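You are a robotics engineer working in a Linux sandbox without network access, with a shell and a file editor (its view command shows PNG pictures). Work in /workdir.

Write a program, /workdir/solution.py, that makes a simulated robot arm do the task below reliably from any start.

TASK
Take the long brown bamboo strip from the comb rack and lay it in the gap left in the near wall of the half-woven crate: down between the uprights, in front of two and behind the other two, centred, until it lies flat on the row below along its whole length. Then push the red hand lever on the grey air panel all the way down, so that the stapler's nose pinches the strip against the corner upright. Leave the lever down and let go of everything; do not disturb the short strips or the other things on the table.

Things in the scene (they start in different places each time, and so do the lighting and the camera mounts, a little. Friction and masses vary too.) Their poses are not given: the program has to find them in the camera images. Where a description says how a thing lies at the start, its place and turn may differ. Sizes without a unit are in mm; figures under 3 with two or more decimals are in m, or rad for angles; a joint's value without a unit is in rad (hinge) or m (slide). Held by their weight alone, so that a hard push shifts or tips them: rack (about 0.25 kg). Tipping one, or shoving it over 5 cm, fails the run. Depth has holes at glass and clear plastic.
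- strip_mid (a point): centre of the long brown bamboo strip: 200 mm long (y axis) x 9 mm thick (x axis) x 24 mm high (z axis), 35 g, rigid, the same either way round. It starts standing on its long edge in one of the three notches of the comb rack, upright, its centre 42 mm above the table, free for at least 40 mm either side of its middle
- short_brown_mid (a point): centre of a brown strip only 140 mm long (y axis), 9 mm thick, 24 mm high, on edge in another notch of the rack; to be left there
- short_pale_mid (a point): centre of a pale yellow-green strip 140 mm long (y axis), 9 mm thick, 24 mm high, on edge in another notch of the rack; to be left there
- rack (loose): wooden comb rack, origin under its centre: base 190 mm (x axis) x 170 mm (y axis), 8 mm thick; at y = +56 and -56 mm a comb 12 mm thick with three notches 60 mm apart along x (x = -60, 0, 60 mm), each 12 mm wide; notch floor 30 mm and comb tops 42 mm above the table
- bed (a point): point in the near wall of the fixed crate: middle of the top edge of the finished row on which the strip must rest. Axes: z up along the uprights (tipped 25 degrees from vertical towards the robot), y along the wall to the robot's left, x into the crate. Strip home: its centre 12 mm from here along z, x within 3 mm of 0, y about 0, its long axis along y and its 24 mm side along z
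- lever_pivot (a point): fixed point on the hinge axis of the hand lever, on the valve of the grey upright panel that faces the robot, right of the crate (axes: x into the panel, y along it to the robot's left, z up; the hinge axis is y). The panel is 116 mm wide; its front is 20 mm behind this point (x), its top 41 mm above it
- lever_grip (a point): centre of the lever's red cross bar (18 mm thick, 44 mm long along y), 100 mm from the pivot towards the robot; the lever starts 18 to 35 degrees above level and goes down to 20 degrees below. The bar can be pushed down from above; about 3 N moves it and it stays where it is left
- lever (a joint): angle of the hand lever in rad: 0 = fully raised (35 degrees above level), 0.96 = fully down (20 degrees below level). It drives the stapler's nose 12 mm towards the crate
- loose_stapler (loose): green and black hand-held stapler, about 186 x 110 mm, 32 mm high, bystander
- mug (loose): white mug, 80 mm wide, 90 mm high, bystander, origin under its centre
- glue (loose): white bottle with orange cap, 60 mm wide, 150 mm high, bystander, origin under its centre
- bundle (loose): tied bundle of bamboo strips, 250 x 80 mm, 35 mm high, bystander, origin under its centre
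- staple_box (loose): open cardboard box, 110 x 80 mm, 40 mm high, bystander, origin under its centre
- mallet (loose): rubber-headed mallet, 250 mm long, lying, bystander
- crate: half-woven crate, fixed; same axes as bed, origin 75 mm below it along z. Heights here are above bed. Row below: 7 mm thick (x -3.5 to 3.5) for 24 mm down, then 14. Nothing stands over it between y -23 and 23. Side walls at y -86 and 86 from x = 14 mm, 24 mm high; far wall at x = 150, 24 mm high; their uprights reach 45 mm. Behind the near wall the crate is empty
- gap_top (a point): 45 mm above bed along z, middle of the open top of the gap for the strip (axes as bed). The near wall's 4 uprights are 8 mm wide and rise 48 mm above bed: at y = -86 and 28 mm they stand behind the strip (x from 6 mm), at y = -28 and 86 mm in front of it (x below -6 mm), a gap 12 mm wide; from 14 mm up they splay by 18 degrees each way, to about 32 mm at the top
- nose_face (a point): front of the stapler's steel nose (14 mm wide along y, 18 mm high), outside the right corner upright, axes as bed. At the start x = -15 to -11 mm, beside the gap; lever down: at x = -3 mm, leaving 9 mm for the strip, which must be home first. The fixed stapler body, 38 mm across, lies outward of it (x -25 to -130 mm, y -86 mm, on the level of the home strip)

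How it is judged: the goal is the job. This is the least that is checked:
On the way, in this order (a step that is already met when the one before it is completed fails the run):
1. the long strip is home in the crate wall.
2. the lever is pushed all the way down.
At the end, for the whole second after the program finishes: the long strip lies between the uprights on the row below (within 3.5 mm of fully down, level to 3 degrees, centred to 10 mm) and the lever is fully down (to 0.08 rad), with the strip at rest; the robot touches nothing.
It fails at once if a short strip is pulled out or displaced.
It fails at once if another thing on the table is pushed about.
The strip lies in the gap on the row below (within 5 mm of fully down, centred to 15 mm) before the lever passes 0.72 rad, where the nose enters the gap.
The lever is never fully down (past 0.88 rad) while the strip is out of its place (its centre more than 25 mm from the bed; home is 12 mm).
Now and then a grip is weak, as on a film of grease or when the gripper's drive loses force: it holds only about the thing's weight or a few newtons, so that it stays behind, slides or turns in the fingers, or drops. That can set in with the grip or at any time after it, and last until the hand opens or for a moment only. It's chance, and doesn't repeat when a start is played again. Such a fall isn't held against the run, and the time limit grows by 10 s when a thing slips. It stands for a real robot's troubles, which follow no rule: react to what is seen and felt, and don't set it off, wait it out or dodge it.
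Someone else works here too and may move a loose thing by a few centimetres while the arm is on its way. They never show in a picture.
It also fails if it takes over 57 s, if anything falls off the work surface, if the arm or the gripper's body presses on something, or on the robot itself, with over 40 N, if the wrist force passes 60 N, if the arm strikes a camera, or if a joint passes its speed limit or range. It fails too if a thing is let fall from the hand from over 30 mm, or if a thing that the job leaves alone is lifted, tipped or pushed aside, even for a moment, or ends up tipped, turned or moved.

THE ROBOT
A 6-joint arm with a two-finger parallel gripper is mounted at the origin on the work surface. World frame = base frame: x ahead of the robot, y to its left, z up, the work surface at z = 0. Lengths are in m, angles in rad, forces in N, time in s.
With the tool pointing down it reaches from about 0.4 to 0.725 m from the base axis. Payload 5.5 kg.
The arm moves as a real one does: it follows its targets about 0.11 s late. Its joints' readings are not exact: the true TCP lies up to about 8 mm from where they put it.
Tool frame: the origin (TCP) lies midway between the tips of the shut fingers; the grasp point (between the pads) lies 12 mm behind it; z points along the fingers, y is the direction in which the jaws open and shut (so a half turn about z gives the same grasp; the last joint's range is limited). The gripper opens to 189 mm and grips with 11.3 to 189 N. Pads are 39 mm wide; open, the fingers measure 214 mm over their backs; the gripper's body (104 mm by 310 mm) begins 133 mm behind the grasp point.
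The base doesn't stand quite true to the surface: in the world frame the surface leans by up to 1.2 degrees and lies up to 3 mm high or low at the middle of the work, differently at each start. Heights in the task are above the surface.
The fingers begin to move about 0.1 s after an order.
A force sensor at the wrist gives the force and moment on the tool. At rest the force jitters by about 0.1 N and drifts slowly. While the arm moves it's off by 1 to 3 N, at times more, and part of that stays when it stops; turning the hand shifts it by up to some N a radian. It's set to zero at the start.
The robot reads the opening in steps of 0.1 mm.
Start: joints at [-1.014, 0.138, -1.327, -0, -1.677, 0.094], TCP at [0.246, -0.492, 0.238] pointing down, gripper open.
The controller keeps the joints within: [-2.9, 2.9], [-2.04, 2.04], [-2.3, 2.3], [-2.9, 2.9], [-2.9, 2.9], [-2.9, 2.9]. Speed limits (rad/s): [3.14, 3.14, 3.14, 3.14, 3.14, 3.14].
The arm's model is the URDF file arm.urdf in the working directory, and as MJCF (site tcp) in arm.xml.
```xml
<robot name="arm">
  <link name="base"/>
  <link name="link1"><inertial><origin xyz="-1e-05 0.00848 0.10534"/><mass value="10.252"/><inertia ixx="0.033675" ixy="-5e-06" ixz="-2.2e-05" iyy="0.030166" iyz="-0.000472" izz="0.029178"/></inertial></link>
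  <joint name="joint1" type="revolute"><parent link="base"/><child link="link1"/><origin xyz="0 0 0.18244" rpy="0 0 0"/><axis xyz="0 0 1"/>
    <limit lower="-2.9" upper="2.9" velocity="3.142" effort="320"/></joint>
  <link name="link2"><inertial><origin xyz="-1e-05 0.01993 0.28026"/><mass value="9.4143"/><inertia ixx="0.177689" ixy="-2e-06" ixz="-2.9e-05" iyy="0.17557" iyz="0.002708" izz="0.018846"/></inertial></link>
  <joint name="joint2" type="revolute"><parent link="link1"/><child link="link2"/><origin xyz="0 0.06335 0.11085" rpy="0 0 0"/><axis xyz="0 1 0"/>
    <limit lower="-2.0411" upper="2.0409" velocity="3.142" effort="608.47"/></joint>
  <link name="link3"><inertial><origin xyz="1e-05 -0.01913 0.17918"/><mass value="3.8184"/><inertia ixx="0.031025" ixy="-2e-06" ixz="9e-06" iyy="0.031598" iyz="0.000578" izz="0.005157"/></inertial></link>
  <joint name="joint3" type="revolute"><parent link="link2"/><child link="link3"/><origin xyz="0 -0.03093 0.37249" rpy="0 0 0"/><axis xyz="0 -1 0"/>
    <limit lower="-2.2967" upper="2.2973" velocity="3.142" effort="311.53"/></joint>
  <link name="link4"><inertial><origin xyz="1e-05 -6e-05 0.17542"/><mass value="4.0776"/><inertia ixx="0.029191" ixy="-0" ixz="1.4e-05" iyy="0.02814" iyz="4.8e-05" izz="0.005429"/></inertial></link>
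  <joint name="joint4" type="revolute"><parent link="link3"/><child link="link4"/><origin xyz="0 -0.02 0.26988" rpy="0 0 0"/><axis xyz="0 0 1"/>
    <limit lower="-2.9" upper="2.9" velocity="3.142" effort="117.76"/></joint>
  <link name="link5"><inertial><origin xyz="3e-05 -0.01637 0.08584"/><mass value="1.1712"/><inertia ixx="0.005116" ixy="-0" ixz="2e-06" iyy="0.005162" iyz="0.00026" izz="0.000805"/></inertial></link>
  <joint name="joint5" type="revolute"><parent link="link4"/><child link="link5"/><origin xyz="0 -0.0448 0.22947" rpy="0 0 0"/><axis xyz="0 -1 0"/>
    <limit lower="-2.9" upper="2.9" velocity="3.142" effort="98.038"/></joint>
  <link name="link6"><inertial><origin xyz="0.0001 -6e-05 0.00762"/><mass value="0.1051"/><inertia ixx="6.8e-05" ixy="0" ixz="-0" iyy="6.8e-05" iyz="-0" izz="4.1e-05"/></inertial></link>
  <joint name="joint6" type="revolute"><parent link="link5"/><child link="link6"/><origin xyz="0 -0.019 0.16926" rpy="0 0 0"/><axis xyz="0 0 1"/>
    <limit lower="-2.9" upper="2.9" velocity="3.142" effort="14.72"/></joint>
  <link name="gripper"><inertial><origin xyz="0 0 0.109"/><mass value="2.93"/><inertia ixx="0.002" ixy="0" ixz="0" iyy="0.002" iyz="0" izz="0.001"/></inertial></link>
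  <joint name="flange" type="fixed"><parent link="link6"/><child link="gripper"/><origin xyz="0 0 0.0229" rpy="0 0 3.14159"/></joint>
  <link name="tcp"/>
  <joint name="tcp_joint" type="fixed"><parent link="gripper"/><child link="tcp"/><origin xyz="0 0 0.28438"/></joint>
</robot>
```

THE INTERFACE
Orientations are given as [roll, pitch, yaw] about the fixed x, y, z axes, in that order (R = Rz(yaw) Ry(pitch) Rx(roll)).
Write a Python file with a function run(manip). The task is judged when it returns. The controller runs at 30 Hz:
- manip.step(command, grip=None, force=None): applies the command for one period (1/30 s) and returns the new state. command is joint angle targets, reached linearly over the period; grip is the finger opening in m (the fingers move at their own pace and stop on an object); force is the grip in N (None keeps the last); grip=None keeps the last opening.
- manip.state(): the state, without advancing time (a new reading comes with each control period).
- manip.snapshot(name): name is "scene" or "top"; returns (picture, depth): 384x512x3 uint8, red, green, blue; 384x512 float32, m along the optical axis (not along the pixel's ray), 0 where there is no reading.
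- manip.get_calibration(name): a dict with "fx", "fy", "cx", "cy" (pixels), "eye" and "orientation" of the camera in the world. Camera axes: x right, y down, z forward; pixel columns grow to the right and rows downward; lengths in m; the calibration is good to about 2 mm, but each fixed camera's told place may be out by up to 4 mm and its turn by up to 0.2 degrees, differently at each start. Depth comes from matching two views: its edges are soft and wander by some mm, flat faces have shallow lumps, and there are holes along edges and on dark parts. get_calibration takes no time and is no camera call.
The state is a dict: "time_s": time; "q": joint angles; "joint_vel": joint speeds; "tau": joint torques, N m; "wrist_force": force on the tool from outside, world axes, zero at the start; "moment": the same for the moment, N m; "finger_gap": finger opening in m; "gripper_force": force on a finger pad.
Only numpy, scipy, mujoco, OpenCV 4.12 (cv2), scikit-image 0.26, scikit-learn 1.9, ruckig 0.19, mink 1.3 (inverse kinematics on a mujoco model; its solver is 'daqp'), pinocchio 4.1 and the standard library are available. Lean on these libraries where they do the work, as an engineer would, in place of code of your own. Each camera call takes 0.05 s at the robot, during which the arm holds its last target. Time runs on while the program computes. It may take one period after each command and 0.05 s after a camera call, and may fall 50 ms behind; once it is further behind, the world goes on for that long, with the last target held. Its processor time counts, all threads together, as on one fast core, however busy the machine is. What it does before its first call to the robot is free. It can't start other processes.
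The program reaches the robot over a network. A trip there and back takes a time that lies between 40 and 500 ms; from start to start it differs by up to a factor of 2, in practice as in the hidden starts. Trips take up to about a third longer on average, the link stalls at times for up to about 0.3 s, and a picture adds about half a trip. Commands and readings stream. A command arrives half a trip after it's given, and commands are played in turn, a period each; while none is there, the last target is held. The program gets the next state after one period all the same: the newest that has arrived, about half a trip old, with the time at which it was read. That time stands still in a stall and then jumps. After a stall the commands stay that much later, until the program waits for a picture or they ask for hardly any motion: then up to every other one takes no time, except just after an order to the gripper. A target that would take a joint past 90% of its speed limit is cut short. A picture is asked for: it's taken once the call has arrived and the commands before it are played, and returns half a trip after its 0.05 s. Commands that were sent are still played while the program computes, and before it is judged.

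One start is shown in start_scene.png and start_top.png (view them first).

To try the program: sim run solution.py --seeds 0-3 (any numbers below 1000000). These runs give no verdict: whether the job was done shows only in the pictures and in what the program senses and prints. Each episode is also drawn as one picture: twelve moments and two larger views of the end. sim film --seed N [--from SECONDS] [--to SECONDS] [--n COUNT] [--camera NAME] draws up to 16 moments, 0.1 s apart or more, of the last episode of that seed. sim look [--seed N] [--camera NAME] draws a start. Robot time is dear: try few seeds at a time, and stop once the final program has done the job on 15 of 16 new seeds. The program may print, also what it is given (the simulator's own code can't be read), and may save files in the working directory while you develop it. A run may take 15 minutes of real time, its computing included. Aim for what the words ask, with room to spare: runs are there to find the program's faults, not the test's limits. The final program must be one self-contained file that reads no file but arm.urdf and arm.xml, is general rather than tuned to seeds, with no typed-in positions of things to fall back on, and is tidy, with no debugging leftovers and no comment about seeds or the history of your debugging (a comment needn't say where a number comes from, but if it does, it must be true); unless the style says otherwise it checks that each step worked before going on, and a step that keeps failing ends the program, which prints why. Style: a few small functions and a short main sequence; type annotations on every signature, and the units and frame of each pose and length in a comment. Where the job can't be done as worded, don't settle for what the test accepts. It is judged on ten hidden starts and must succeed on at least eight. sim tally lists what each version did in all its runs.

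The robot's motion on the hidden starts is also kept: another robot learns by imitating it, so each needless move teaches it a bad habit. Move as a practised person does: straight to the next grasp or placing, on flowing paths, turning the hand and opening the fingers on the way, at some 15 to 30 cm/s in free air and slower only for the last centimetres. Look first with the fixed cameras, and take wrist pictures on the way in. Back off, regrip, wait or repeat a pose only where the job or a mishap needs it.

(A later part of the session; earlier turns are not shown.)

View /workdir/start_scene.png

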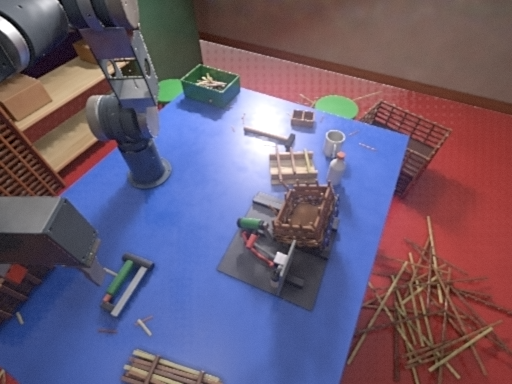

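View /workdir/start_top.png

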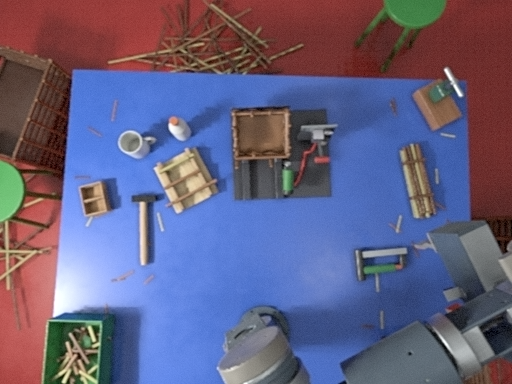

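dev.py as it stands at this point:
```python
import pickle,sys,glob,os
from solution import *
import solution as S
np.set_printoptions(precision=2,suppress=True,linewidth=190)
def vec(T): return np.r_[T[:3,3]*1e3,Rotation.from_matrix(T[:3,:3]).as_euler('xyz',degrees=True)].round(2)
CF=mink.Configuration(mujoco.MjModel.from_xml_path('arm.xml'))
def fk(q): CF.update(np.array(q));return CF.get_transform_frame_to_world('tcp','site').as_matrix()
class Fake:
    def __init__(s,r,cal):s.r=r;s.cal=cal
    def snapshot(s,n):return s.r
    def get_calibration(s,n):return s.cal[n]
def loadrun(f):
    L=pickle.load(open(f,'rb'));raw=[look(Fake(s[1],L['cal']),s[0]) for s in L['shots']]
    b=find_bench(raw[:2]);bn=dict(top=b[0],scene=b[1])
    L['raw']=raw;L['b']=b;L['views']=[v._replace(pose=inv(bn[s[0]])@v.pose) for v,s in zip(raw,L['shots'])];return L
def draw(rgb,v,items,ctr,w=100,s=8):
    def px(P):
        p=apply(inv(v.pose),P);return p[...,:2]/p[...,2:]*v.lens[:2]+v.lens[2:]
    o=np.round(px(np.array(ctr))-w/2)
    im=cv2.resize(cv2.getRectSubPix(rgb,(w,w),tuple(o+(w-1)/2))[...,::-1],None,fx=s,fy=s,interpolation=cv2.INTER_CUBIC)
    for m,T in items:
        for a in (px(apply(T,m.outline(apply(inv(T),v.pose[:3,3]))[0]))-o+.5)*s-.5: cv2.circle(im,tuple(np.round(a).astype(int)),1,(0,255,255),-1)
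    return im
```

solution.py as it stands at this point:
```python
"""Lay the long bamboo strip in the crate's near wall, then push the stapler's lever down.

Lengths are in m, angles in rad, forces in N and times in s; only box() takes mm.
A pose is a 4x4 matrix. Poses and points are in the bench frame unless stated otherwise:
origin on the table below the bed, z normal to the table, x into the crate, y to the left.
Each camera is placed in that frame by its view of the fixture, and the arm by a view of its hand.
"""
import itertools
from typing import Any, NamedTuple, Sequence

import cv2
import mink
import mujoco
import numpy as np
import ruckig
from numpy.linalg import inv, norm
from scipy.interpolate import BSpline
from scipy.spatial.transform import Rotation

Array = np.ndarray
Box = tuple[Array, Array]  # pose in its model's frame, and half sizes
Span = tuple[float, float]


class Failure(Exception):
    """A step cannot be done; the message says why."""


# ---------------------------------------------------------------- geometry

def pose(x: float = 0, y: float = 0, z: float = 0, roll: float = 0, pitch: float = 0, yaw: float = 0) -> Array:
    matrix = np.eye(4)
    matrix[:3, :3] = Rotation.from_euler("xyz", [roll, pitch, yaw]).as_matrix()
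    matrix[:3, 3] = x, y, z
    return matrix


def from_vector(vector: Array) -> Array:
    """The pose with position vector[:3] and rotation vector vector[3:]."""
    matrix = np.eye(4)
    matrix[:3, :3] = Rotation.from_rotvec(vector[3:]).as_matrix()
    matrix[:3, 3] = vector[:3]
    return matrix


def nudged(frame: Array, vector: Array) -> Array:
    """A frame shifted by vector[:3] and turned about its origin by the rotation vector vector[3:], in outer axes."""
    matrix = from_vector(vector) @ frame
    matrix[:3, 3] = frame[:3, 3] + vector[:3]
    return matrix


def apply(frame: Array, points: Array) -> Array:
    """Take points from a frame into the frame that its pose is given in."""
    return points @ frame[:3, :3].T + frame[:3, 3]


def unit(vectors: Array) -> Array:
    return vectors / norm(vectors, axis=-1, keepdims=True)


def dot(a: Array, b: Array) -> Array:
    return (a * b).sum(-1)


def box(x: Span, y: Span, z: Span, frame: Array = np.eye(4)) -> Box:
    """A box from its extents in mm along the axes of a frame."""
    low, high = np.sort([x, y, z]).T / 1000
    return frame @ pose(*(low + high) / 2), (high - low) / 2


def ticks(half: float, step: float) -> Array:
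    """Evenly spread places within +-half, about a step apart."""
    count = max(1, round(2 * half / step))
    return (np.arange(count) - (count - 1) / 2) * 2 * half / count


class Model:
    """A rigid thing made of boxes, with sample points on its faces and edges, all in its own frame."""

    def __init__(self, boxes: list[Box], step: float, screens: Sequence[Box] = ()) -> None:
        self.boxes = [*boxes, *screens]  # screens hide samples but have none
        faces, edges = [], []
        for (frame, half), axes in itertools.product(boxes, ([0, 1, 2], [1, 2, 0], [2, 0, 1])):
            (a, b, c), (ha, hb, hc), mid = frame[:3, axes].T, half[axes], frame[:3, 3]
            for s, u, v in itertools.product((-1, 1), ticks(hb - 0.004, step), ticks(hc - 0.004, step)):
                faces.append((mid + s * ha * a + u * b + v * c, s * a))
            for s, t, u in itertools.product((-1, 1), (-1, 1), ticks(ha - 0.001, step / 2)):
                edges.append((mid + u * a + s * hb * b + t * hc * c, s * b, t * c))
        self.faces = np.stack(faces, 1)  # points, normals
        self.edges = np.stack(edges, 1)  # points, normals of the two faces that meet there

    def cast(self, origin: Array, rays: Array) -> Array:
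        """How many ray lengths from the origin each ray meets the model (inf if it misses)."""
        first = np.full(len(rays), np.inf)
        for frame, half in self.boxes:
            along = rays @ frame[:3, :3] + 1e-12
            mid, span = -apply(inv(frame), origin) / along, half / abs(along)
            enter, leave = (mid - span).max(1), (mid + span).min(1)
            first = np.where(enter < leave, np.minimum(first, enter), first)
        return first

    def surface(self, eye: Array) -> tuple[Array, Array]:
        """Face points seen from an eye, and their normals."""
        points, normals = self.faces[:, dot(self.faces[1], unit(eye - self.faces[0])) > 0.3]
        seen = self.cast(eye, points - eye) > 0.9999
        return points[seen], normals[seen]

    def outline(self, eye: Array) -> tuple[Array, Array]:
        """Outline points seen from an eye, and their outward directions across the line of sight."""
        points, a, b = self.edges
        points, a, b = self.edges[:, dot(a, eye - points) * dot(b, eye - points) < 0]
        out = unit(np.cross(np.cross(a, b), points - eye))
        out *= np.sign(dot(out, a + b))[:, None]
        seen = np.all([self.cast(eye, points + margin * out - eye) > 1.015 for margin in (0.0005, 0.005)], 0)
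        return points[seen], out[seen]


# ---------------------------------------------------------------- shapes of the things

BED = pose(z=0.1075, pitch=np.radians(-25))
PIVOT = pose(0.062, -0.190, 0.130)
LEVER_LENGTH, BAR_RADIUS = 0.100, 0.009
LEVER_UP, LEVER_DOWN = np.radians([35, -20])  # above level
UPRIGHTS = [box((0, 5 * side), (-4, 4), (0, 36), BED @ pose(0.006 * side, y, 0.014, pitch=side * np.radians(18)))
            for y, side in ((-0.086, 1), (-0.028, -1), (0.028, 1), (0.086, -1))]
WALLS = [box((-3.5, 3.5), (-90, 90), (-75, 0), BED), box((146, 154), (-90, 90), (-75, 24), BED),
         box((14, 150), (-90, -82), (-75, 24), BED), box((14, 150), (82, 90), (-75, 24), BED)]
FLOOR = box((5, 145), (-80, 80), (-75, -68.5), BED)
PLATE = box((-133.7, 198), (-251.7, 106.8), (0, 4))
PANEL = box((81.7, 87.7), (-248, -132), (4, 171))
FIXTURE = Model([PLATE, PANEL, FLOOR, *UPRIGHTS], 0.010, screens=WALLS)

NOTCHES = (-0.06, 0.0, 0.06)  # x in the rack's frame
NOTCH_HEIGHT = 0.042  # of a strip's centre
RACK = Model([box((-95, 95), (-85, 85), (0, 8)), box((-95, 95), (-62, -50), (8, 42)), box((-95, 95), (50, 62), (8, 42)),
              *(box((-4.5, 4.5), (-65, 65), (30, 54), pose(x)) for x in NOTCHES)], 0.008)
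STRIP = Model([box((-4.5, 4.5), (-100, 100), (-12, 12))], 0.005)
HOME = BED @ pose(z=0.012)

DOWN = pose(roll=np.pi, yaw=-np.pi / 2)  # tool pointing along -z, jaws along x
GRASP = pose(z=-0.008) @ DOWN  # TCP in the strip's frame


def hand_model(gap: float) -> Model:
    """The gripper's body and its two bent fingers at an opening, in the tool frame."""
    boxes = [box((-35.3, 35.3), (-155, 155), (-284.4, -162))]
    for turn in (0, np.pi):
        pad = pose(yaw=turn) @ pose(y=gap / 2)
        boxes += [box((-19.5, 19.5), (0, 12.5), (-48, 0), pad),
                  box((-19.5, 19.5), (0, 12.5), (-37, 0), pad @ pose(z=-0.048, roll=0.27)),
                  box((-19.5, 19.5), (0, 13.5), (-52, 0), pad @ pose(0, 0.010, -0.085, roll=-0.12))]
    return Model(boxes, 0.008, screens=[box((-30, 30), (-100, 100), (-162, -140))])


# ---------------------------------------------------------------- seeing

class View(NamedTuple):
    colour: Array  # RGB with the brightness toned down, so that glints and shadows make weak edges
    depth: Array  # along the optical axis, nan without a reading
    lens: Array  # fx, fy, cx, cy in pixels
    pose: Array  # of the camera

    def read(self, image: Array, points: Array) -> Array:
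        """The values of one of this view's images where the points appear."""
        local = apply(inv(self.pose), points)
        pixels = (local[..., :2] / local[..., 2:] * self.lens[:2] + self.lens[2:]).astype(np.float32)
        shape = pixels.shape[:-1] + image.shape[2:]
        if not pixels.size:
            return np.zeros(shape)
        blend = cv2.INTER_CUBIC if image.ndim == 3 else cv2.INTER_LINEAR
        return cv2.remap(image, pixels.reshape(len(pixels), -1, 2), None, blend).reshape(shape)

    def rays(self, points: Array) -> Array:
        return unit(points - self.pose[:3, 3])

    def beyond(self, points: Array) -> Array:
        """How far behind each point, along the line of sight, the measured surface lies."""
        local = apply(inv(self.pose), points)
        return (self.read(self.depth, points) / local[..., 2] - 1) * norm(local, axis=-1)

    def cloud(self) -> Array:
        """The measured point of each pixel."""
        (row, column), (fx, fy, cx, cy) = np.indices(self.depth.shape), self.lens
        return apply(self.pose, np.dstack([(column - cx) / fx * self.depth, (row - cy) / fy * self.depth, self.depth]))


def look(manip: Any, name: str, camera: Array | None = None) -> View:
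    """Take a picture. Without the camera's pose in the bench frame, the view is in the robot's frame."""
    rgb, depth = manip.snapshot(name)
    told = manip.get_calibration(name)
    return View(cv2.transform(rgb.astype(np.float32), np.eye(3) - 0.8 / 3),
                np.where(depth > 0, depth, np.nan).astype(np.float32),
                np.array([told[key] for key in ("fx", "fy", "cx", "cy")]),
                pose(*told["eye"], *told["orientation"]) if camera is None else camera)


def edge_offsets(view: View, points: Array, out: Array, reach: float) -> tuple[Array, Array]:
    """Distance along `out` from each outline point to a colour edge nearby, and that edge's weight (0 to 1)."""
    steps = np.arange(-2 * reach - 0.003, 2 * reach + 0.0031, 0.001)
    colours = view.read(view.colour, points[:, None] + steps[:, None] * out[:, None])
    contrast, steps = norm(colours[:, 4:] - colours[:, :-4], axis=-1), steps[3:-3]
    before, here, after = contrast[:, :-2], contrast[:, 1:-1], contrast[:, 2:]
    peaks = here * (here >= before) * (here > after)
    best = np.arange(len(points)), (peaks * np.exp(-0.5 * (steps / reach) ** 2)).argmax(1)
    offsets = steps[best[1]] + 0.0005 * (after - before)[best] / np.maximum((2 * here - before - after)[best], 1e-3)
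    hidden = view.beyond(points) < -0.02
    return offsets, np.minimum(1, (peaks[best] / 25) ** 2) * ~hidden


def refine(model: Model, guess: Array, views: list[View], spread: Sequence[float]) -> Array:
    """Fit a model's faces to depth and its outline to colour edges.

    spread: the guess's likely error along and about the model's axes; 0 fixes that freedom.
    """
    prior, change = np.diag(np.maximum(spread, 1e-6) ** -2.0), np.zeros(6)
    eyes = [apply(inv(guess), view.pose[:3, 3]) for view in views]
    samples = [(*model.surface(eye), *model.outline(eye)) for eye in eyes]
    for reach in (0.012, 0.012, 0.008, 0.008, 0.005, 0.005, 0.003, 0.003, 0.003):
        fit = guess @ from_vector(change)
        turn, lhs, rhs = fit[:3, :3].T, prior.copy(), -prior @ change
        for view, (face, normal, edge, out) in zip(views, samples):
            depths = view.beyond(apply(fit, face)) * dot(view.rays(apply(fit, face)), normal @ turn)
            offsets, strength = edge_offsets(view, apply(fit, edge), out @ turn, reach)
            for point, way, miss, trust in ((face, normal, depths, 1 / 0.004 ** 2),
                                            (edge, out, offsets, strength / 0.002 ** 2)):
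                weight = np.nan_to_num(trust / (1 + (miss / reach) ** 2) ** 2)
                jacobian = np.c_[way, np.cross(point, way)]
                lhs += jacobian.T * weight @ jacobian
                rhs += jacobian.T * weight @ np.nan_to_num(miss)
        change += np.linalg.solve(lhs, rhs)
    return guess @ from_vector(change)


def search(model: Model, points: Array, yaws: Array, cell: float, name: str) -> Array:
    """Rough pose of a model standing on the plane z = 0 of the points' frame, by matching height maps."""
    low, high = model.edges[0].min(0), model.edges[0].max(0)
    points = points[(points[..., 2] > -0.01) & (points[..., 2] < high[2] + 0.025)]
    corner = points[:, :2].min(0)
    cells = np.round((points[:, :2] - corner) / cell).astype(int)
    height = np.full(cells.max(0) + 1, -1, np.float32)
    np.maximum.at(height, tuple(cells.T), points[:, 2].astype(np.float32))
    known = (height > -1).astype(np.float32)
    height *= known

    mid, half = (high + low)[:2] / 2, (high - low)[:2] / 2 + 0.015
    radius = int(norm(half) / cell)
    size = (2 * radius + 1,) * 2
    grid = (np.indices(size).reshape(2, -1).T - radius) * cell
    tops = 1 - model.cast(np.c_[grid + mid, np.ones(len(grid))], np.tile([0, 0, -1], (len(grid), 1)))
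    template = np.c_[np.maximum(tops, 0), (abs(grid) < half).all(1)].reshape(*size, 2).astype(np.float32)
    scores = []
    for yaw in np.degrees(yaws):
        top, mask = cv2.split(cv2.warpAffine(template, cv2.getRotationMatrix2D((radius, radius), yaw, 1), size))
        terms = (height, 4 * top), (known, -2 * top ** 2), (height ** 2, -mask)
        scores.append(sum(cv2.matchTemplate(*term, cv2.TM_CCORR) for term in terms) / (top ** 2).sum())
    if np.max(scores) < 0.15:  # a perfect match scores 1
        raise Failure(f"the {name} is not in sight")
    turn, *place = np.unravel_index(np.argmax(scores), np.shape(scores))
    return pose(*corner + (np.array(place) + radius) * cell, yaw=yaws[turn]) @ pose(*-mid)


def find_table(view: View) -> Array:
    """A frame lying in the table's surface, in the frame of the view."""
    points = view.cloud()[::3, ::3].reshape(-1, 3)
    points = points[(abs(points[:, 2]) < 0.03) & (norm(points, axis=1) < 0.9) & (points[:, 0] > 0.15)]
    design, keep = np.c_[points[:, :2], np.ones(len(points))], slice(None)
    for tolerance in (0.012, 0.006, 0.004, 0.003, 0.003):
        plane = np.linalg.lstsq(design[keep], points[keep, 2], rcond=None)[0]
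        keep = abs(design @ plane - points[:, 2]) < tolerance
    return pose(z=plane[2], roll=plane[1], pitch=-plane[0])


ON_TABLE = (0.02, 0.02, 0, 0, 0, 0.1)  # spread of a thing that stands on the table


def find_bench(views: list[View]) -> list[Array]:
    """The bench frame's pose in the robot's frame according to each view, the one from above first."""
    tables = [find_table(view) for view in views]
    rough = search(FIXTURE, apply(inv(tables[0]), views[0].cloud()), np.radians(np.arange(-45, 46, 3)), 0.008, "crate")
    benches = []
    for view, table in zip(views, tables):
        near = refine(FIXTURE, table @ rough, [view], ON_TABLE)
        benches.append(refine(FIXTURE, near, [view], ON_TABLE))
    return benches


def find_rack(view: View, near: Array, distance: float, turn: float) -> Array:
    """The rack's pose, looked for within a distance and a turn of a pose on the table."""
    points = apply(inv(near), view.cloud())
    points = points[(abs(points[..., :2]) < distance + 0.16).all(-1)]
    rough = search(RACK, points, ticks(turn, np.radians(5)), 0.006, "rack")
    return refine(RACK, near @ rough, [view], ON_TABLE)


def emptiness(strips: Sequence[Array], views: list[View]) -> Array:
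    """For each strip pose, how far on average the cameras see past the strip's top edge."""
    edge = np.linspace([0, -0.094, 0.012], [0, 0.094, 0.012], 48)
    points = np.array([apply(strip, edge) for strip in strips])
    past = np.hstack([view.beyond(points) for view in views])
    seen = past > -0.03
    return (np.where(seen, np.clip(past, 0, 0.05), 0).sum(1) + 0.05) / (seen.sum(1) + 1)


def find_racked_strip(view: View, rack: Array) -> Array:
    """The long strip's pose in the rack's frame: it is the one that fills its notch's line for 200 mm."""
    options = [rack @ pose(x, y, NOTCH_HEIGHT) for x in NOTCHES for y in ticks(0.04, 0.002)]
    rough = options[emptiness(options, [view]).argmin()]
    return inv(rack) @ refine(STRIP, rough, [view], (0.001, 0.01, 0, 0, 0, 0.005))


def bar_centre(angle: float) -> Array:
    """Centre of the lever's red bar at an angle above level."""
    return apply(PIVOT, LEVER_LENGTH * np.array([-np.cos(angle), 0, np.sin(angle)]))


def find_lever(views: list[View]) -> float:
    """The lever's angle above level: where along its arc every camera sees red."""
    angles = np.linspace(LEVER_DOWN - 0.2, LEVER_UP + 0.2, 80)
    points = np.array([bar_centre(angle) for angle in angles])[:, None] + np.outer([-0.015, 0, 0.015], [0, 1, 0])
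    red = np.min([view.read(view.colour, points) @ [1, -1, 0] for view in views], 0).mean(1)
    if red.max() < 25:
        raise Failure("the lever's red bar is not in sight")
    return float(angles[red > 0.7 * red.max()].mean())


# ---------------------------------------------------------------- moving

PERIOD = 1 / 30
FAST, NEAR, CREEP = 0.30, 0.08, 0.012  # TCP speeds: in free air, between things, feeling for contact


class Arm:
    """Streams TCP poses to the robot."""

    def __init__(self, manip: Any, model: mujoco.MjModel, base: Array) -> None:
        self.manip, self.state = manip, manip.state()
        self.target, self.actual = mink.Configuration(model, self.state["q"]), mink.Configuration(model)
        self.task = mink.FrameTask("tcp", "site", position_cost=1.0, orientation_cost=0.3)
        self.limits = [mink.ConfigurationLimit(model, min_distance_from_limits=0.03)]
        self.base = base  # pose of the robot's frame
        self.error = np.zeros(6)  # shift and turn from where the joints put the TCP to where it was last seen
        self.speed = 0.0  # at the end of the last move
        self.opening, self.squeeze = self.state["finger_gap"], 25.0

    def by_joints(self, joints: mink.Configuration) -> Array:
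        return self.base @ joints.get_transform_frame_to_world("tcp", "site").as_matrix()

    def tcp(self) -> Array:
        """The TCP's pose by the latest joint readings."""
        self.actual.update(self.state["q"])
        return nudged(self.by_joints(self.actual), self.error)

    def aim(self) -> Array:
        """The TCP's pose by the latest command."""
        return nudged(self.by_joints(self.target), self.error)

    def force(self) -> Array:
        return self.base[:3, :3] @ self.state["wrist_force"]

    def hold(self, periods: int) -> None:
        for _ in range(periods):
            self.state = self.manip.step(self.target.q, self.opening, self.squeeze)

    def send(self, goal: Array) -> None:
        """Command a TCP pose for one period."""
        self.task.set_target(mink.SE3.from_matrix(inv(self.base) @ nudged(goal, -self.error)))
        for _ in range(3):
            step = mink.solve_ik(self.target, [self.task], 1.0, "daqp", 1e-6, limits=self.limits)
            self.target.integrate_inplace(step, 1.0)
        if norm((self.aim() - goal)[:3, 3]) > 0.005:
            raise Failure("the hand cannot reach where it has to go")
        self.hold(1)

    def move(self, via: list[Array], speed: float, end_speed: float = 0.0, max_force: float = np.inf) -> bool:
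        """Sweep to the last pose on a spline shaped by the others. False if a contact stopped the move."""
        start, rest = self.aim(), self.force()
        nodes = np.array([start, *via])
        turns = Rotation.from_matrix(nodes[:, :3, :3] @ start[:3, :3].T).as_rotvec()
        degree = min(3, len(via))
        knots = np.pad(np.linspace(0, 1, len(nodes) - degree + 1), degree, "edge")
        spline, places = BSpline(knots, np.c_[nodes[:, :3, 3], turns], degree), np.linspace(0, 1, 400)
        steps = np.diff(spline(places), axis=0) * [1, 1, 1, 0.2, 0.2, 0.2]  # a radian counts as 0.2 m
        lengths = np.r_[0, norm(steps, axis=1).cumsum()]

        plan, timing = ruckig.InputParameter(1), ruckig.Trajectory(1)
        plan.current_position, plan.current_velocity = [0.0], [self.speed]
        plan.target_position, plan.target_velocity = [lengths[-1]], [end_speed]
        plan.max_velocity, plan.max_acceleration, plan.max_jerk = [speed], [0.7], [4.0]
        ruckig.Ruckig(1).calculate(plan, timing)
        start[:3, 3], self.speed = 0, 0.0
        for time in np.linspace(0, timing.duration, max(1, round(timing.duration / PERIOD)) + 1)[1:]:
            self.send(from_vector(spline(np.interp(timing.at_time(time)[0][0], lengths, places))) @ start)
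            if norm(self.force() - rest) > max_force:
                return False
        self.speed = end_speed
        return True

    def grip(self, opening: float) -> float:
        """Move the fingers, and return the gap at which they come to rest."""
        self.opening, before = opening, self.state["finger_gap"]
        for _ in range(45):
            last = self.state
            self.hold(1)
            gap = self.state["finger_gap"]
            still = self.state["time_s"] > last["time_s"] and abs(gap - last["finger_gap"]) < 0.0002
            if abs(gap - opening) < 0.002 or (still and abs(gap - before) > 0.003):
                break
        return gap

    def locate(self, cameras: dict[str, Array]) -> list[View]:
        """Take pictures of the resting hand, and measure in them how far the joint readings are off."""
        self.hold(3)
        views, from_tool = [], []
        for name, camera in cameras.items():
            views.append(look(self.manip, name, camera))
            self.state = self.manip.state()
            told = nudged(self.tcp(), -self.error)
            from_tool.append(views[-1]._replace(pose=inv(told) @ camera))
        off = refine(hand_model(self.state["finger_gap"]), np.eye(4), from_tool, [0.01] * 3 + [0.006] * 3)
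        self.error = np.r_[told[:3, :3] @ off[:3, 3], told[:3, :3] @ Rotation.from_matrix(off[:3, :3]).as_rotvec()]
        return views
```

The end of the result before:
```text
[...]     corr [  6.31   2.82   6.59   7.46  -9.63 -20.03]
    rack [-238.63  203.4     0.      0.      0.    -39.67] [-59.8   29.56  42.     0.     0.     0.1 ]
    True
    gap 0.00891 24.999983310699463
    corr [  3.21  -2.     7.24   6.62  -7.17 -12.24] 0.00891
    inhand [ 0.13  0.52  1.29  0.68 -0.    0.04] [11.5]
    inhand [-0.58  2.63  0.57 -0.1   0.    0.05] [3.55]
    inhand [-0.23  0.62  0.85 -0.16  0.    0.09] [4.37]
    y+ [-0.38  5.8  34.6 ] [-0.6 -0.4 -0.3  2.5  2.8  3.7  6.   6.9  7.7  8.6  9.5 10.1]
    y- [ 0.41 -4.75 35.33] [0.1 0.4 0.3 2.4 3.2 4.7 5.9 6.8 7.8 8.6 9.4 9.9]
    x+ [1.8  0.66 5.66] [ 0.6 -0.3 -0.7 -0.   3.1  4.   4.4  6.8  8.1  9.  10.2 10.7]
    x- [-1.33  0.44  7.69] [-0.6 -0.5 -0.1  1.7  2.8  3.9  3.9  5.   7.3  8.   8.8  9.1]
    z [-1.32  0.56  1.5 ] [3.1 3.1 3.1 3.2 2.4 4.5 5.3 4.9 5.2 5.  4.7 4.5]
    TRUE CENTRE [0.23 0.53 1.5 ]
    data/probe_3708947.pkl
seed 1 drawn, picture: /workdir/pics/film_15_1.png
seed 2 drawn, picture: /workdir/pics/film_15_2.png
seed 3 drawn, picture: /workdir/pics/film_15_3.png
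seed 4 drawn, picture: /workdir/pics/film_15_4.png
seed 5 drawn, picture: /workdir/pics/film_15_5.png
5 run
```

```bash
cd /workdir; python3 - <<'E'
s=open('solution.py').read()
s=s[:s.index('ON_TABLE = (')]
s=s.replace("from scipy.spatial.transform import Rotation","from scipy.spatial import KDTree\nfrom scipy.spatial.transform import Rotation")
s=s.replace('''def search(model: Model, points: Array, yaws: Array, cell: float, name: str) -> Array:
    """Rough pose of a model standing on the plane z = 0 of the points' frame, by matching height maps."""''','''def search(model: Model, points: Array, yaws: Array, cell: float) -> Array:
    """Rough pose of a model standing on the plane z = 0 of the points' frame, by matching height maps."""''')
s=s.replace('''    if np.max(scores) < 0.15:  # a perfect match scores 1
        raise Failure(f"the {name} is not in sight")
''','').replace(" for term in terms) / (top ** 2).sum())"," for term in terms))")
s=s.replace('''GRASP = pose(z=-0.008) @ DOWN  # TCP in the strip's frame''','''GRASP = pose(z=-0.006) @ DOWN  # TCP in the strip's frame''')
s+='''def agreement(model: Model, place: Array, views: list[View]) -> float:
    """The share of a placed model's unhidden surface that the depth pictures confirm."""
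    past = np.hstack([view.beyond(apply(place, model.surface(apply(inv(place), view.pose[:3, 3]))[0]))
                      for view in views])
    return (abs(past) < 0.012).sum() / max(1, (past > -0.012).sum())


def fit_on_table(model: Model, guesses: list[Array], views: list[View], name: str) -> Array:
    """The best confirmed fit, from some guesses, of a thing that stands on the table."""
    fits = [refine(model, guess, views, ON_TABLE) for guess in guesses]
    shares = [agreement(model, fit, views) for fit in fits]
    if max(shares) < 0.6:
        raise Failure(f"the {name} is not in sight")
    return fits[np.argmax(shares)]


def find_bench(views: list[View]) -> list[Array]:
    """The bench frame's pose in the robot's frame according to each view, the one from above first."""
    tables = [find_table(view) for view in views]
    rough = search(FIXTURE, apply(inv(tables[0]), views[0].cloud()), ticks(np.pi / 4, np.radians(3)), 0.008)
    return [fit_on_table(FIXTURE, [refine(FIXTURE, table @ rough, [view], ON_TABLE)], [view], "crate")
            for view, table in zip(views, tables)]


def find_rack(views: list[View], last: Array | None = None) -> Array:
    """The rack's pose, looked for around its last one or else all over the table."""
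    near, distance, turn = (np.eye(4), 0.75, np.pi / 2) if last is None else (last, 0.24, 0.5)
    points = apply(inv(near), np.vstack([view.cloud() for view in views]))
    rough = near @ search(RACK, points[(abs(points[..., :2]) < distance).all(-1)], ticks(turn, np.radians(5)), 0.006)
    return fit_on_table(RACK, [rough] if last is None else [rough, last], views, "rack")


def past_top(strips: Sequence[Array], view: View) -> Array:
    """For each strip pose, how far the camera sees past each of some points along the strip's top edge."""
    edge = np.linspace([0, -0.1, 0.012], [0, 0.1, 0.012], 51)
    return view.beyond(np.array([apply(strip, edge) for strip in strips]))


def find_racked_strip(views: list[View], rack: Array, notches: Sequence[float]) -> Array:
    """The long strip's pose in the rack's frame: it is the one that fills its notch's line for 200 mm."""
    slides = ticks(0.04, 0.002)
    options = [rack @ pose(x, y, NOTCH_HEIGHT) for x in notches for y in slides]
    empty = sum(np.nan_to_num(past_top(options, view)).clip(0.015, 0.04).mean(1) for view in views)
    rough = options[np.argmin(empty + 0.02 * abs(np.tile(slides, len(notches))))]
    return inv(rack) @ refine(STRIP, rough, views, (0.001, 0.01, 0, 0, 0, 0.005))


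def wooden_points(view: View) -> Array:
    """The brown and tan points that a view shows on and just above the table."""
    points = view.cloud()
    red, green, blue = cv2.split(view.colour)
    return points[(red - blue > 15) & (green - blue > 0.2 * (red - blue)) & (abs(points[..., 2] - 0.11) < 0.12)]


def find_stray_strip(views: list[View], known: Array) -> Array:
    """The pose of a dropped strip, z up across its length, from the wood in sight that is not at the known points."""
    points = wooden_points(views[0])
    points = points[KDTree(known).query(points, distance_upper_bound=0.008)[0] > 0.008]
    if len(points) > 40:
        ends = points[np.random.default_rng(0).integers(len(points), size=(2, 400))]
        along, offsets = unit(ends[1] - ends[0] + 1e-9)[:, None], points - ends.mean(0)[:, None]
        inside = (norm(np.cross(offsets, along), axis=-1) < 0.014) & (abs(dot(offsets, along)) < 0.115)
        points = points[inside[inside.sum(1).argmax()]]
    if len(points) <= 40:
        raise Failure("the dropped strip is not in sight")
    along = np.linalg.svd(points - points.mean(0), full_matrices=False)[2][0]
    across = unit(np.cross(along, [0, 0, 1]))
    rough = pose(*points.mean(0))
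    rough[:3, :3] = np.c_[across, along, np.cross(across, along)]
    low, high = np.percentile(apply(inv(rough), points)[:, 1], [1, 99])
    if high - low < 0.15:
        raise Failure("too little of the dropped strip is in sight")
    rough = rough @ pose(y=(low + high) / 2, z=np.percentile(apply(inv(rough), points)[:, 2], 75) - 0.0045)
    return refine(FLAT_STRIP, rough, views[:1], (0.002, 0.01, 0, 0, 0, 0.02)) @ pose(z=-0.0075)


def strip_is_home(top: View) -> bool:
    """Whether the view from above shows the strip in the gap, down at both ends and centred."""
    halves = np.array_split(past_top([HOME], top)[0, 3:-3], 2)
    down = all(np.sum(abs(half - 0.005) < 0.012) > 0.5 * np.sum(half > -0.1) for half in halves)
    return down and abs(refine(STRIP, HOME, [top], (0, 0.01, 0, 0, 0, 0))[1, 3]) < 0.009


def hand_fits(tcp: Array, opening: float, points: Array) -> bool:
    """Whether the hand can come down along its axis to a pose without meeting the points."""
    x, y, z = apply(inv(tcp), points[points[..., 2] < 0.22]).T
    fingers = (abs(x) < 0.02) & (abs(abs(y) - opening / 2 - 0.007) < 0.006) & (z < 0)
    body = (abs(x) < 0.05) & (abs(y) < 0.16) & (z < np.where(abs(y) < 0.09, -0.135, -0.155))
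    return (fingers | body).sum() < 8


# ---------------------------------------------------------------- moving

PERIOD = 1 / 30
FAST, NEAR, TIGHT, CREEP = 0.30, 0.09, 0.05, 0.012  # TCP speeds: free air, near things, in a slot, feeling for contact
LEAD = 0.0025  # how far a creeping command may run ahead of the measured TCP; this bounds the contact force
FIRM, LIGHT = 20.0, 11.3  # grip forces; a light grip lets the strip slide in the fingers when it meets the bed
EMPTY, EDGEWISE = 0.005, 0.012  # finger gaps below which the hand holds nothing, or the strip's 9 mm


class Arm:
    """Streams TCP poses to the robot."""

    def __init__(self, manip: Any, model: mujoco.MjModel, base: Array, cameras: dict[str, Array]) -> None:
        self.manip, self.state = manip, manip.state()
        self.target, self.actual = mink.Configuration(model, self.state["q"]), mink.Configuration(model)
        self.task = mink.FrameTask("tcp", "site", position_cost=1.0, orientation_cost=0.3)
        self.limits = [mink.ConfigurationLimit(model, min_distance_from_limits=0.03)]
        self.base, self.cameras = base, cameras  # poses of the robot's frame and of the cameras
        self.error = np.zeros(6)  # shift and turn from where the joints put the TCP to where it was last seen
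        self.tare = np.zeros(3)  # wrist force of the free hand, robot's axes
        self.speed = 0.0  # at the end of the last move
        self.opening, self.squeeze = self.state["finger_gap"], FIRM

    def by_joints(self, joints: mink.Configuration) -> Array:
        return self.base @ joints.get_transform_frame_to_world("tcp", "site").as_matrix()

    def tcp(self) -> Array:
        """The TCP's pose by the latest joint readings."""
        self.actual.update(self.state["q"])
        return nudged(self.by_joints(self.actual), self.error)

    def aim(self) -> Array:
        """The TCP's pose by the latest command."""
        return nudged(self.by_joints(self.target), self.error)

    def force(self) -> Array:
        return self.base[:3, :3] @ (self.state["wrist_force"] - self.tare)

    def gap(self) -> float:
        return self.state["finger_gap"]

    def facing(self, goal: Array) -> Array:
        """Of a TCP pose and its half turn about the fingers, the nearer one within the last joint's range."""
        (x0, y0, _), (x1, y1, _) = apply(inv(self.base), np.array([self.aim()[:3, 3], goal[:3, 3]]))
        unturned = self.target.q[5] + np.arctan2(y1, x1) - np.arctan2(y0, x0)
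        options = np.array([goal, goal @ pose(yaw=np.pi)])
        turns = Rotation.from_matrix(options[:, :3, :3] @ self.aim()[:3, :3].T).as_rotvec()[:, 2]
        return options[np.argmin(abs(turns) + 10 * (abs(unturned - turns) > 2.6))]

    def hold(self, periods: int) -> None:
        for _ in range(periods):
            self.state = self.manip.step(self.target.q, self.opening, self.squeeze)

    def send(self, goal: Array) -> None:
        """Command a TCP pose for one period."""
        self.task.set_target(mink.SE3.from_matrix(inv(self.base) @ nudged(goal, -self.error)))
        for _ in range(3):
            step = mink.solve_ik(self.target, [self.task], 1.0, "daqp", 1e-6, limits=self.limits)
            self.target.integrate_inplace(step, 1.0)
        if norm((self.aim() - goal)[:3, 3]) > 0.005:
            raise Failure("the hand cannot reach where it has to go")
        self.hold(1)

    def move(self, via: list[Array], speed: float, end_speed: float = 0.0,
             max_force: float = np.inf, min_gap: float = -np.inf) -> bool:
        """Sweep to the last pose on a spline shaped by the others. False if the force or the gap cut it short."""
        path = Path([self.aim(), *via])
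        timing, plan, now = ruckig.Ruckig(1, PERIOD), ruckig.InputParameter(1), ruckig.OutputParameter(1)
        plan.current_position, plan.current_velocity = [0.0], [self.speed]
        plan.target_position, plan.target_velocity = [path.length], [end_speed]
        plan.max_velocity, plan.max_acceleration, plan.max_jerk = [speed], [0.7], [4.0]
        self.speed, complete = 0.0, True
        while timing.update(plan, now) == ruckig.Result.Working:
            now.pass_to_input(plan)
            self.send(path.at(now.new_position[0]))
            if norm(self.force()) > max_force:
                self.send(self.tcp())
                return False
            if self.gap() < min_gap:
                plan.control_interface, plan.target_velocity, complete = ruckig.ControlInterface.Velocity, [0.0], False
        if complete:
            self.speed = end_speed
        return complete

    def creep(self, goal: Array, force: float, min_gap: float = -np.inf) -> bool:
        """Feel the way straight towards a pose. True if something pushed back with the force first."""
        path, done = Path([self.aim(), goal]), 0.0
        way, self.speed = unit((goal - self.aim())[:3, 3]), 0.0
        for _ in range(round((3 * path.length / CREEP + 1) / PERIOD)):
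            reached = path.length - (goal - self.tcp())[:3, 3] @ way
            if -self.force() @ way > force:
                self.send(path.at(reached))
                return True
            if reached > path.length - 0.0005 or self.gap() < min_gap:
                break
            done = np.clip(reached + LEAD, done, done + CREEP * PERIOD)
            self.send(path.at(done))
        return False

    def grip(self, opening: float) -> None:
        """Move the fingers until they reach an opening or stop on something."""
        self.opening, before = opening, self.gap()
        for _ in range(45):
            last = self.state
            self.hold(1)
            still = self.state["time_s"] > last["time_s"] and abs(self.gap() - last["finger_gap"]) < 0.0002
            if abs(self.gap() - opening) < 0.003 or (still and abs(self.gap() - before) > 0.003):
                return

    def look_around(self) -> list[View]:
        """Take both pictures of the resting hand, and measure in them how far the joint readings are off."""
        self.hold(2)
        views, from_tool = [], []
        for name, camera in self.cameras.items():
            views.append(look(self.manip, name, camera))
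            self.state = self.manip.state()
            told = nudged(self.tcp(), -self.error)
            from_tool.append(views[-1]._replace(pose=inv(told) @ camera))
        off = refine(hand_model(self.gap()), np.eye(4), from_tool, [0.01] * 6)
        self.error = np.r_[told[:3, :3] @ off[:3, 3], told[:3, :3] @ Rotation.from_matrix(off[:3, :3]).as_rotvec()]
        self.tare = self.state["wrist_force"]
        return views


# ---------------------------------------------------------------- the job

OPEN, AJAR = 0.040, 0.022  # finger openings to take the strip and to let it go
HOVER = 0.05  # height above a grasp at which the hand is looked at
CLEAR = 0.23  # TCP height that passes over everything on the table


class Rack:
    """Keeps track of the rack and of the wooden things that are not the long strip."""

    def __init__(self, top: View) -> None:
        self.pose = find_rack([top])
        self.strip = find_racked_strip([top], self.pose, NOTCHES)  # in the rack's frame
        self.first = top, self.pose, self.strip

    def update(self, views: list[View]) -> None:
        """Follow a move of the rack, or a clear slide of the strip in its notch."""
        self.pose = find_rack(views, self.pose)
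        strip = find_racked_strip(views, self.pose, [self.strip[0, 3]])
        if abs(strip[1, 3] - self.strip[1, 3]) > 0.01:
            self.strip = strip

    def other_wood(self) -> Array:
        """The wooden points of the first picture less the long strip's, the rack's taken to where it is now."""
        top, rack, strip = self.first
        points = wooden_points(top)
        on_rack = (abs(apply(inv(rack), points)) < [0.105, 0.125, 0.07]).all(1)
        on_strip = (abs(apply(inv(rack @ strip), points)) < [0.012, 0.11, 0.03]).all(1)
        own = np.vstack([apply(inv(rack), points[on_rack & ~on_strip]), COMBS.faces[0]])
        return np.vstack([points[~on_rack], apply(self.pose, own)])


def lifted(tcp: Array, height: float) -> Array:
    """A pose taken straight up or down to a height above the table."""
    return pose(z=height - tcp[2, 3]) @ tcp


def over_gap(arm: Arm, z: float, x: float = 0.0, y: float = 0.0) -> Array:
    """The TCP pose that holds the strip this far from home, along the bed's axes."""
    return arm.facing(HOME @ pose(x, y, z) @ GRASP)


def on_lever(arm: Arm, angle: float, above: float = 0.0) -> Array:
    """The TCP pose that puts the shut fingertips on, or above, the red bar with the lever at an angle."""
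    bar = PIVOT @ pose(-LEVER_LENGTH * np.cos(angle), 0, LEVER_LENGTH * np.sin(angle))
    return arm.facing(bar @ pose(-0.003, 0, BAR_RADIUS + above) @ DOWN)


def take_from_rack(arm: Arm, rack: Rack) -> None:
    """Close the fingers on the middle of the long strip in its notch, after a last look from close above it."""
    strip = rack.pose @ rack.strip
    hold = inv(strip) @ arm.facing(strip @ GRASP)  # TCP in the strip's frame
    arm.opening, arm.squeeze = OPEN, FIRM
    for _ in range(3):
        hover = pose(z=HOVER) @ rack.pose @ rack.strip @ hold
        far = norm((hover - arm.aim())[:3, 3]) > 0.15
        arm.move([lifted(hover, CLEAR), hover] if far else [hover], FAST)
        rack.update(arm.look_around())
        grasp = rack.pose @ rack.strip @ hold
        if arm.move([pose(z=z) @ grasp for z in (0.045, 0.035, 0.025, 0)], NEAR, max_force=10):
            return arm.grip(0)
    raise Failure("the fingers keep meeting something on their way down to the strip")


def take_stray(arm: Arm, views: list[View], rack: Rack) -> None:
    """Close the fingers on the middle of a strip that is neither in its notch nor home."""
    rack.pose = find_rack(views, rack.pose)
    strip = find_stray_strip(views, rack.other_wood())
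    x, y, z = (inv(HOME) @ strip)[:3, 3]
    if abs(x) < 0.02 and abs(y) < 0.02 and z < 0.045:
        grasp = over_gap(arm, max(z, 0), x, np.clip(y, -0.002, 0.002))
    else:
        grasp = arm.facing(strip @ GRASP)
        if not hand_fits(grasp @ pose(z=-0.02), OPEN, views[0].cloud()):
            raise Failure("the dropped strip lies where the hand cannot get at its middle")
    arm.opening, arm.squeeze = OPEN, FIRM
    hover = grasp @ pose(z=-0.065)
    arm.move([lifted(arm.aim(), CLEAR), lifted(hover, CLEAR), lifted(hover, CLEAR), hover], FAST)
    arm.look_around()
    arm.move([grasp @ pose(z=-z) for z in (0.05, 0.04, 0.022)], NEAR, CREEP, max_force=10)
    if arm.creep(grasp, 6):
        arm.move([arm.aim() @ pose(z=-0.0015)], TIGHT)
    arm.grip(0)


def carry(arm: Arm) -> bool:
    """Lift the strip out and bring it over the gap. False if it left the fingers."""
    grasp = arm.aim()
    via = [pose(z=0.07) @ grasp, lifted(grasp, CLEAR), over_gap(arm, 0.12), over_gap(arm, 0.07)]
    return (arm.move([grasp @ pose(z=-0.014)], TIGHT, TIGHT, min_gap=EMPTY)
            and arm.move(via if norm((grasp - HOME)[:3, 3]) > 0.05 else via[-1:], FAST, min_gap=EMPTY))


def stand_on_edge(arm: Arm) -> None:
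    """Roll a strip that is held across its width onto its edge, by running its near side over the front uprights."""
    arm.squeeze = LIGHT
    arm.move([over_gap(arm, 0.058, -0.009), over_gap(arm, 0.05, -0.009)], TIGHT, CREEP)
    arm.creep(over_gap(arm, 0.01, -0.006), 40, min_gap=EDGEWISE)
    if arm.gap() > EDGEWISE:
        raise Failure("the strip does not roll onto its edge")


def lay(arm: Arm) -> None:
    """Lower the strip between the uprights until the bed pushes back, let go and draw the fingers out."""
    arm.look_around()
    if arm.gap() > EDGEWISE:
        stand_on_edge(arm)
    else:
        arm.move([over_gap(arm, z) for z in (0.064, 0.058, 0.05, 0.03)], TIGHT, TIGHT, max_force=15, min_gap=EMPTY)
    arm.squeeze = LIGHT
    if arm.move([over_gap(arm, 0.007), over_gap(arm, 0.004)], TIGHT, CREEP, max_force=30, min_gap=EMPTY):
        arm.creep(over_gap(arm, -0.004), 10, min_gap=EMPTY)
    arm.grip(AJAR)
    if (inv(BED) @ arm.aim())[2, 3] < 0.05:
        arm.move([over_gap(arm, 0.05)], NEAR, NEAR)


def go_to_lever(arm: Arm) -> list[View]:
    """Bring the shut fingers above the lever, where they hide neither crate nor rack from above, and look."""
    ready = on_lever(arm, LEVER_UP, 0.012)
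    arm.opening = 0.0
    rise = [arm.aim() @ pose(z=-0.05)] if arm.aim()[2, 3] > 0.15 else [lifted(arm.aim(), CLEAR)] * 2
    arm.move([*rise, lifted(ready, CLEAR), ready], FAST)
    return arm.look_around()


def place_strip(arm: Arm, rack: Rack) -> None:
    """Get the strip home, taking it again after a slip, and end above the lever."""
    views = None  # the latest pictures, once the strip has left its notch
    for _ in range(4):
        if views is None:
            take_from_rack(arm, rack)
        else:
            take_stray(arm, views, rack)
        if carry(arm):
            lay(arm)
        elif views is None and arm.lost_at[2] < NOTCH_HEIGHT + 0.022:
            continue
        views = go_to_lever(arm)
        if strip_is_home(views[0]):
            return
    raise Failure("the strip is not home after four tries")


def push_lever(arm: Arm) -> None:
    """Push the bar down along its arc until the lever's stop is felt, then lift off."""
    arc = [on_lever(arm, angle) for angle in np.linspace(LEVER_UP, LEVER_DOWN + 0.05, 6)]
    arm.move(arc, 0.12, CREEP, max_force=20)
    stopped = arm.creep(on_lever(arm, LEVER_DOWN, -0.008), 10)
    short = (arm.tcp() - on_lever(arm, LEVER_DOWN))[2, 3]
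    arm.move([pose(z=0.04) @ arm.aim()], FAST)
    if not stopped or short > 0.005:
        raise Failure("the lever's stop was not felt where it should be")


def run(manip: Any) -> None:
    cv2.setNumThreads(1)
    model, names = mujoco.MjModel.from_xml_path("arm.xml"), ("top", "scene")
    try:
        views = [look(manip, name) for name in names]
        benches = find_bench(views)
        cameras = {name: inv(bench) @ view.pose for name, bench, view in zip(names, benches, views)}
        rack = Rack(views[0]._replace(pose=cameras["top"]))
        arm = Arm(manip, model, inv(benches[0]), cameras)
        place_strip(arm, rack)
        push_lever(arm)
        print("Done: the strip is home and the lever is down.")
    except Failure as failure:
        print(f"Stopped: {failure}.")
'''
s=s.replace('''class Arm:''','''class Path:
    """A smooth curve of poses from the first node to the last, drawn towards those between."""

    def __init__(self, nodes: list[Array]) -> None:
        poses, degree = np.array(nodes), min(3, len(nodes) - 1)
        turns = Rotation.from_matrix(poses[:, :3, :3] @ poses[0, :3, :3].T).as_rotvec()
        knots = np.pad(np.linspace(0, 1, len(nodes) - degree + 1), degree, "edge")
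        self.start, self.places = nodes[0], np.linspace(0, 1, 400)
        self.spline = BSpline(knots, np.c_[(poses - poses[0])[:, :3, 3], turns], degree)
        steps = np.diff(self.spline(self.places), axis=0) * [1, 1, 1, 0.2, 0.2, 0.2]  # a radian counts as 0.2 m
        self.lengths = np.r_[0, norm(steps, axis=1).cumsum()]
        self.length = self.lengths[-1]

    def at(self, distance: float) -> Array:
        return nudged(self.start, self.spline(np.interp(distance, self.lengths, self.places)))


class Arm:''')
s=s.replace('''        self.opening, self.squeeze = self.state["finger_gap"], FIRM
''','''        self.lost_at = np.zeros(3)  # TCP position when the fingers last closed on nothing during a move
        self.opening, self.squeeze = self.state["finger_gap"], FIRM
''').replace('''            if self.gap() < min_gap:
                plan.control_interface, plan.target_velocity, complete = ruckig.ControlInterface.Velocity, [0.0], False
''','''            if complete and self.gap() < min_gap:
                complete, self.lost_at = False, self.tcp()[:3, 3]
                plan.control_interface, plan.target_velocity = ruckig.ControlInterface.Velocity, [0.0]
''')
a=s.index('RACK = Model(');b=s.index('HOME = BED')
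s=s[:a]+'''COMBS = Model([box((-95, 95), (-85, 85), (0, 8)), *(box((-95, 95), (y - 6, y + 6), (8, 42)) for y in (-56, 56))], 0.008)
RACK = Model([*COMBS.boxes, *(box((-4.5, 4.5), (-65, 65), (30, 54), pose(x)) for x in NOTCHES)], 0.008)
STRIP = Model([box((-4.5, 4.5), (-100, 100), (-12, 12))], 0.005)
FLAT_STRIP = Model([box((-12, 12), (-100, 100), (-4.5, 4.5))], 0.005)
ON_TABLE = (0.02, 0.02, 0, 0, 0, 0.1)  # spread, for refine(), of a thing that stands on the table
'''+s[b:]
open('solution.py','w').write(s)
E
cat > t8.py <<'E'
from dev import *
import time
rng=np.random.default_rng(0)
for f in sorted(glob.glob(sys.argv[1]),key=os.path.getmtime):
    L=loadrun(f);V=L['views'];R=Rack(V[0]);vs=V[2:3] if L['shots'][2][0]=='scene' else V[2:4]
    print(f,'agree fix',[round(float(agreement(FIXTURE,T,[v])),2) for v in V[:2] for T in (np.eye(4),pose(-.3,.4))],'rack',round(agreement(RACK,R.pose,V[:1]),2),vec(R.strip)[:2],'hover',np.array([agreement(RACK,R.pose@pose(*d),vs) for d in((0,0),(.015,0),(0,.015),(0,-.02),(.06,0),(-.06,0),(-.2,-.1))]))
    e=[vec(inv(R.pose)@find_rack(vs,R.pose@pose(*rng.uniform(-.045,.045,2),yaw=rng.uniform(-.25,.25))))[[0,1,5]] for k in range(8)]
    print('   moved',np.median(e,0),np.ptp(e,axis=0),'strip',vec(find_racked_strip(vs,find_rack(vs,R.pose),[R.strip[0,3]]))[:2])
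t=time.time();hand_model(.01);print(time.time()-t);t=time.time();R.update(vs);print(time.time()-t)
E
OMP_NUM_THREADS=1 python3 t8.py 'data/probe_*'
```

```text
data/probe_3769767.pkl agree fix [0.99, 0.82, 0.99, 0.74] rack 0.98 [60.1   2.39] hover [0.96 0.82 0.87 0.6  0.71 0.69 0.3 ]
   moved [ 1.92 -0.57  0.7 ] [0.21 0.19 0.95] strip [59.67  8.36]
data/probe_3588856.pkl agree fix [1.0, 0.84, 0.98, 0.74] rack 0.95 [ 0.12 -6.39] hover [0.95 0.61 0.8  0.7  0.79 0.75 0.33]
   moved [-0.5  -2.21 -0.69] [0.22 9.68 0.51] strip [-0.6  -6.29]
data/probe_3828193.pkl agree fix [0.99, 0.84, 0.99, 0.92] rack 0.96 [ 0.47 -4.87] hover [0.98 0.82 0.87 0.65 0.82 0.73 0.31]
   moved [ 2.48  2.96 -0.89] [0.18 0.08 0.09] strip [ 0.11 -3.58]
data/probe_3666506.pkl agree fix [0.99, 0.82, 0.99, 0.71] rack 0.95 [-59.86   3.19] hover [0.94 0.68 0.82 0.66 0.73 0.72 0.27]
   moved [ 0.35  1.11 -0.27] [0.13 1.07 0.15] strip [-60.32   4.15]
data/probe_3773413.pkl agree fix [0.99, 0.82, 0.99, 0.76] rack 0.97 [-61.51   1.43] hover [0.9  0.62 0.77 0.68 0.66 0.73 0.29]
   moved [-1.19 -1.54 -0.01] [0.17 1.7  0.93] strip [-60.25   0.69]
data/probe_3708947.pkl agree fix [1.0, 0.8, 0.99, 0.77] rack 0.97 [-0.05  7.13] hover [0.97 0.61 0.85 0.82 0.78 0.82 0.35]
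   moved [-1.83  1.44 -0.01] [0.23 0.13 0.36] strip [0.15 7.13]
0.0203704833984375
0.06783866882324219
```

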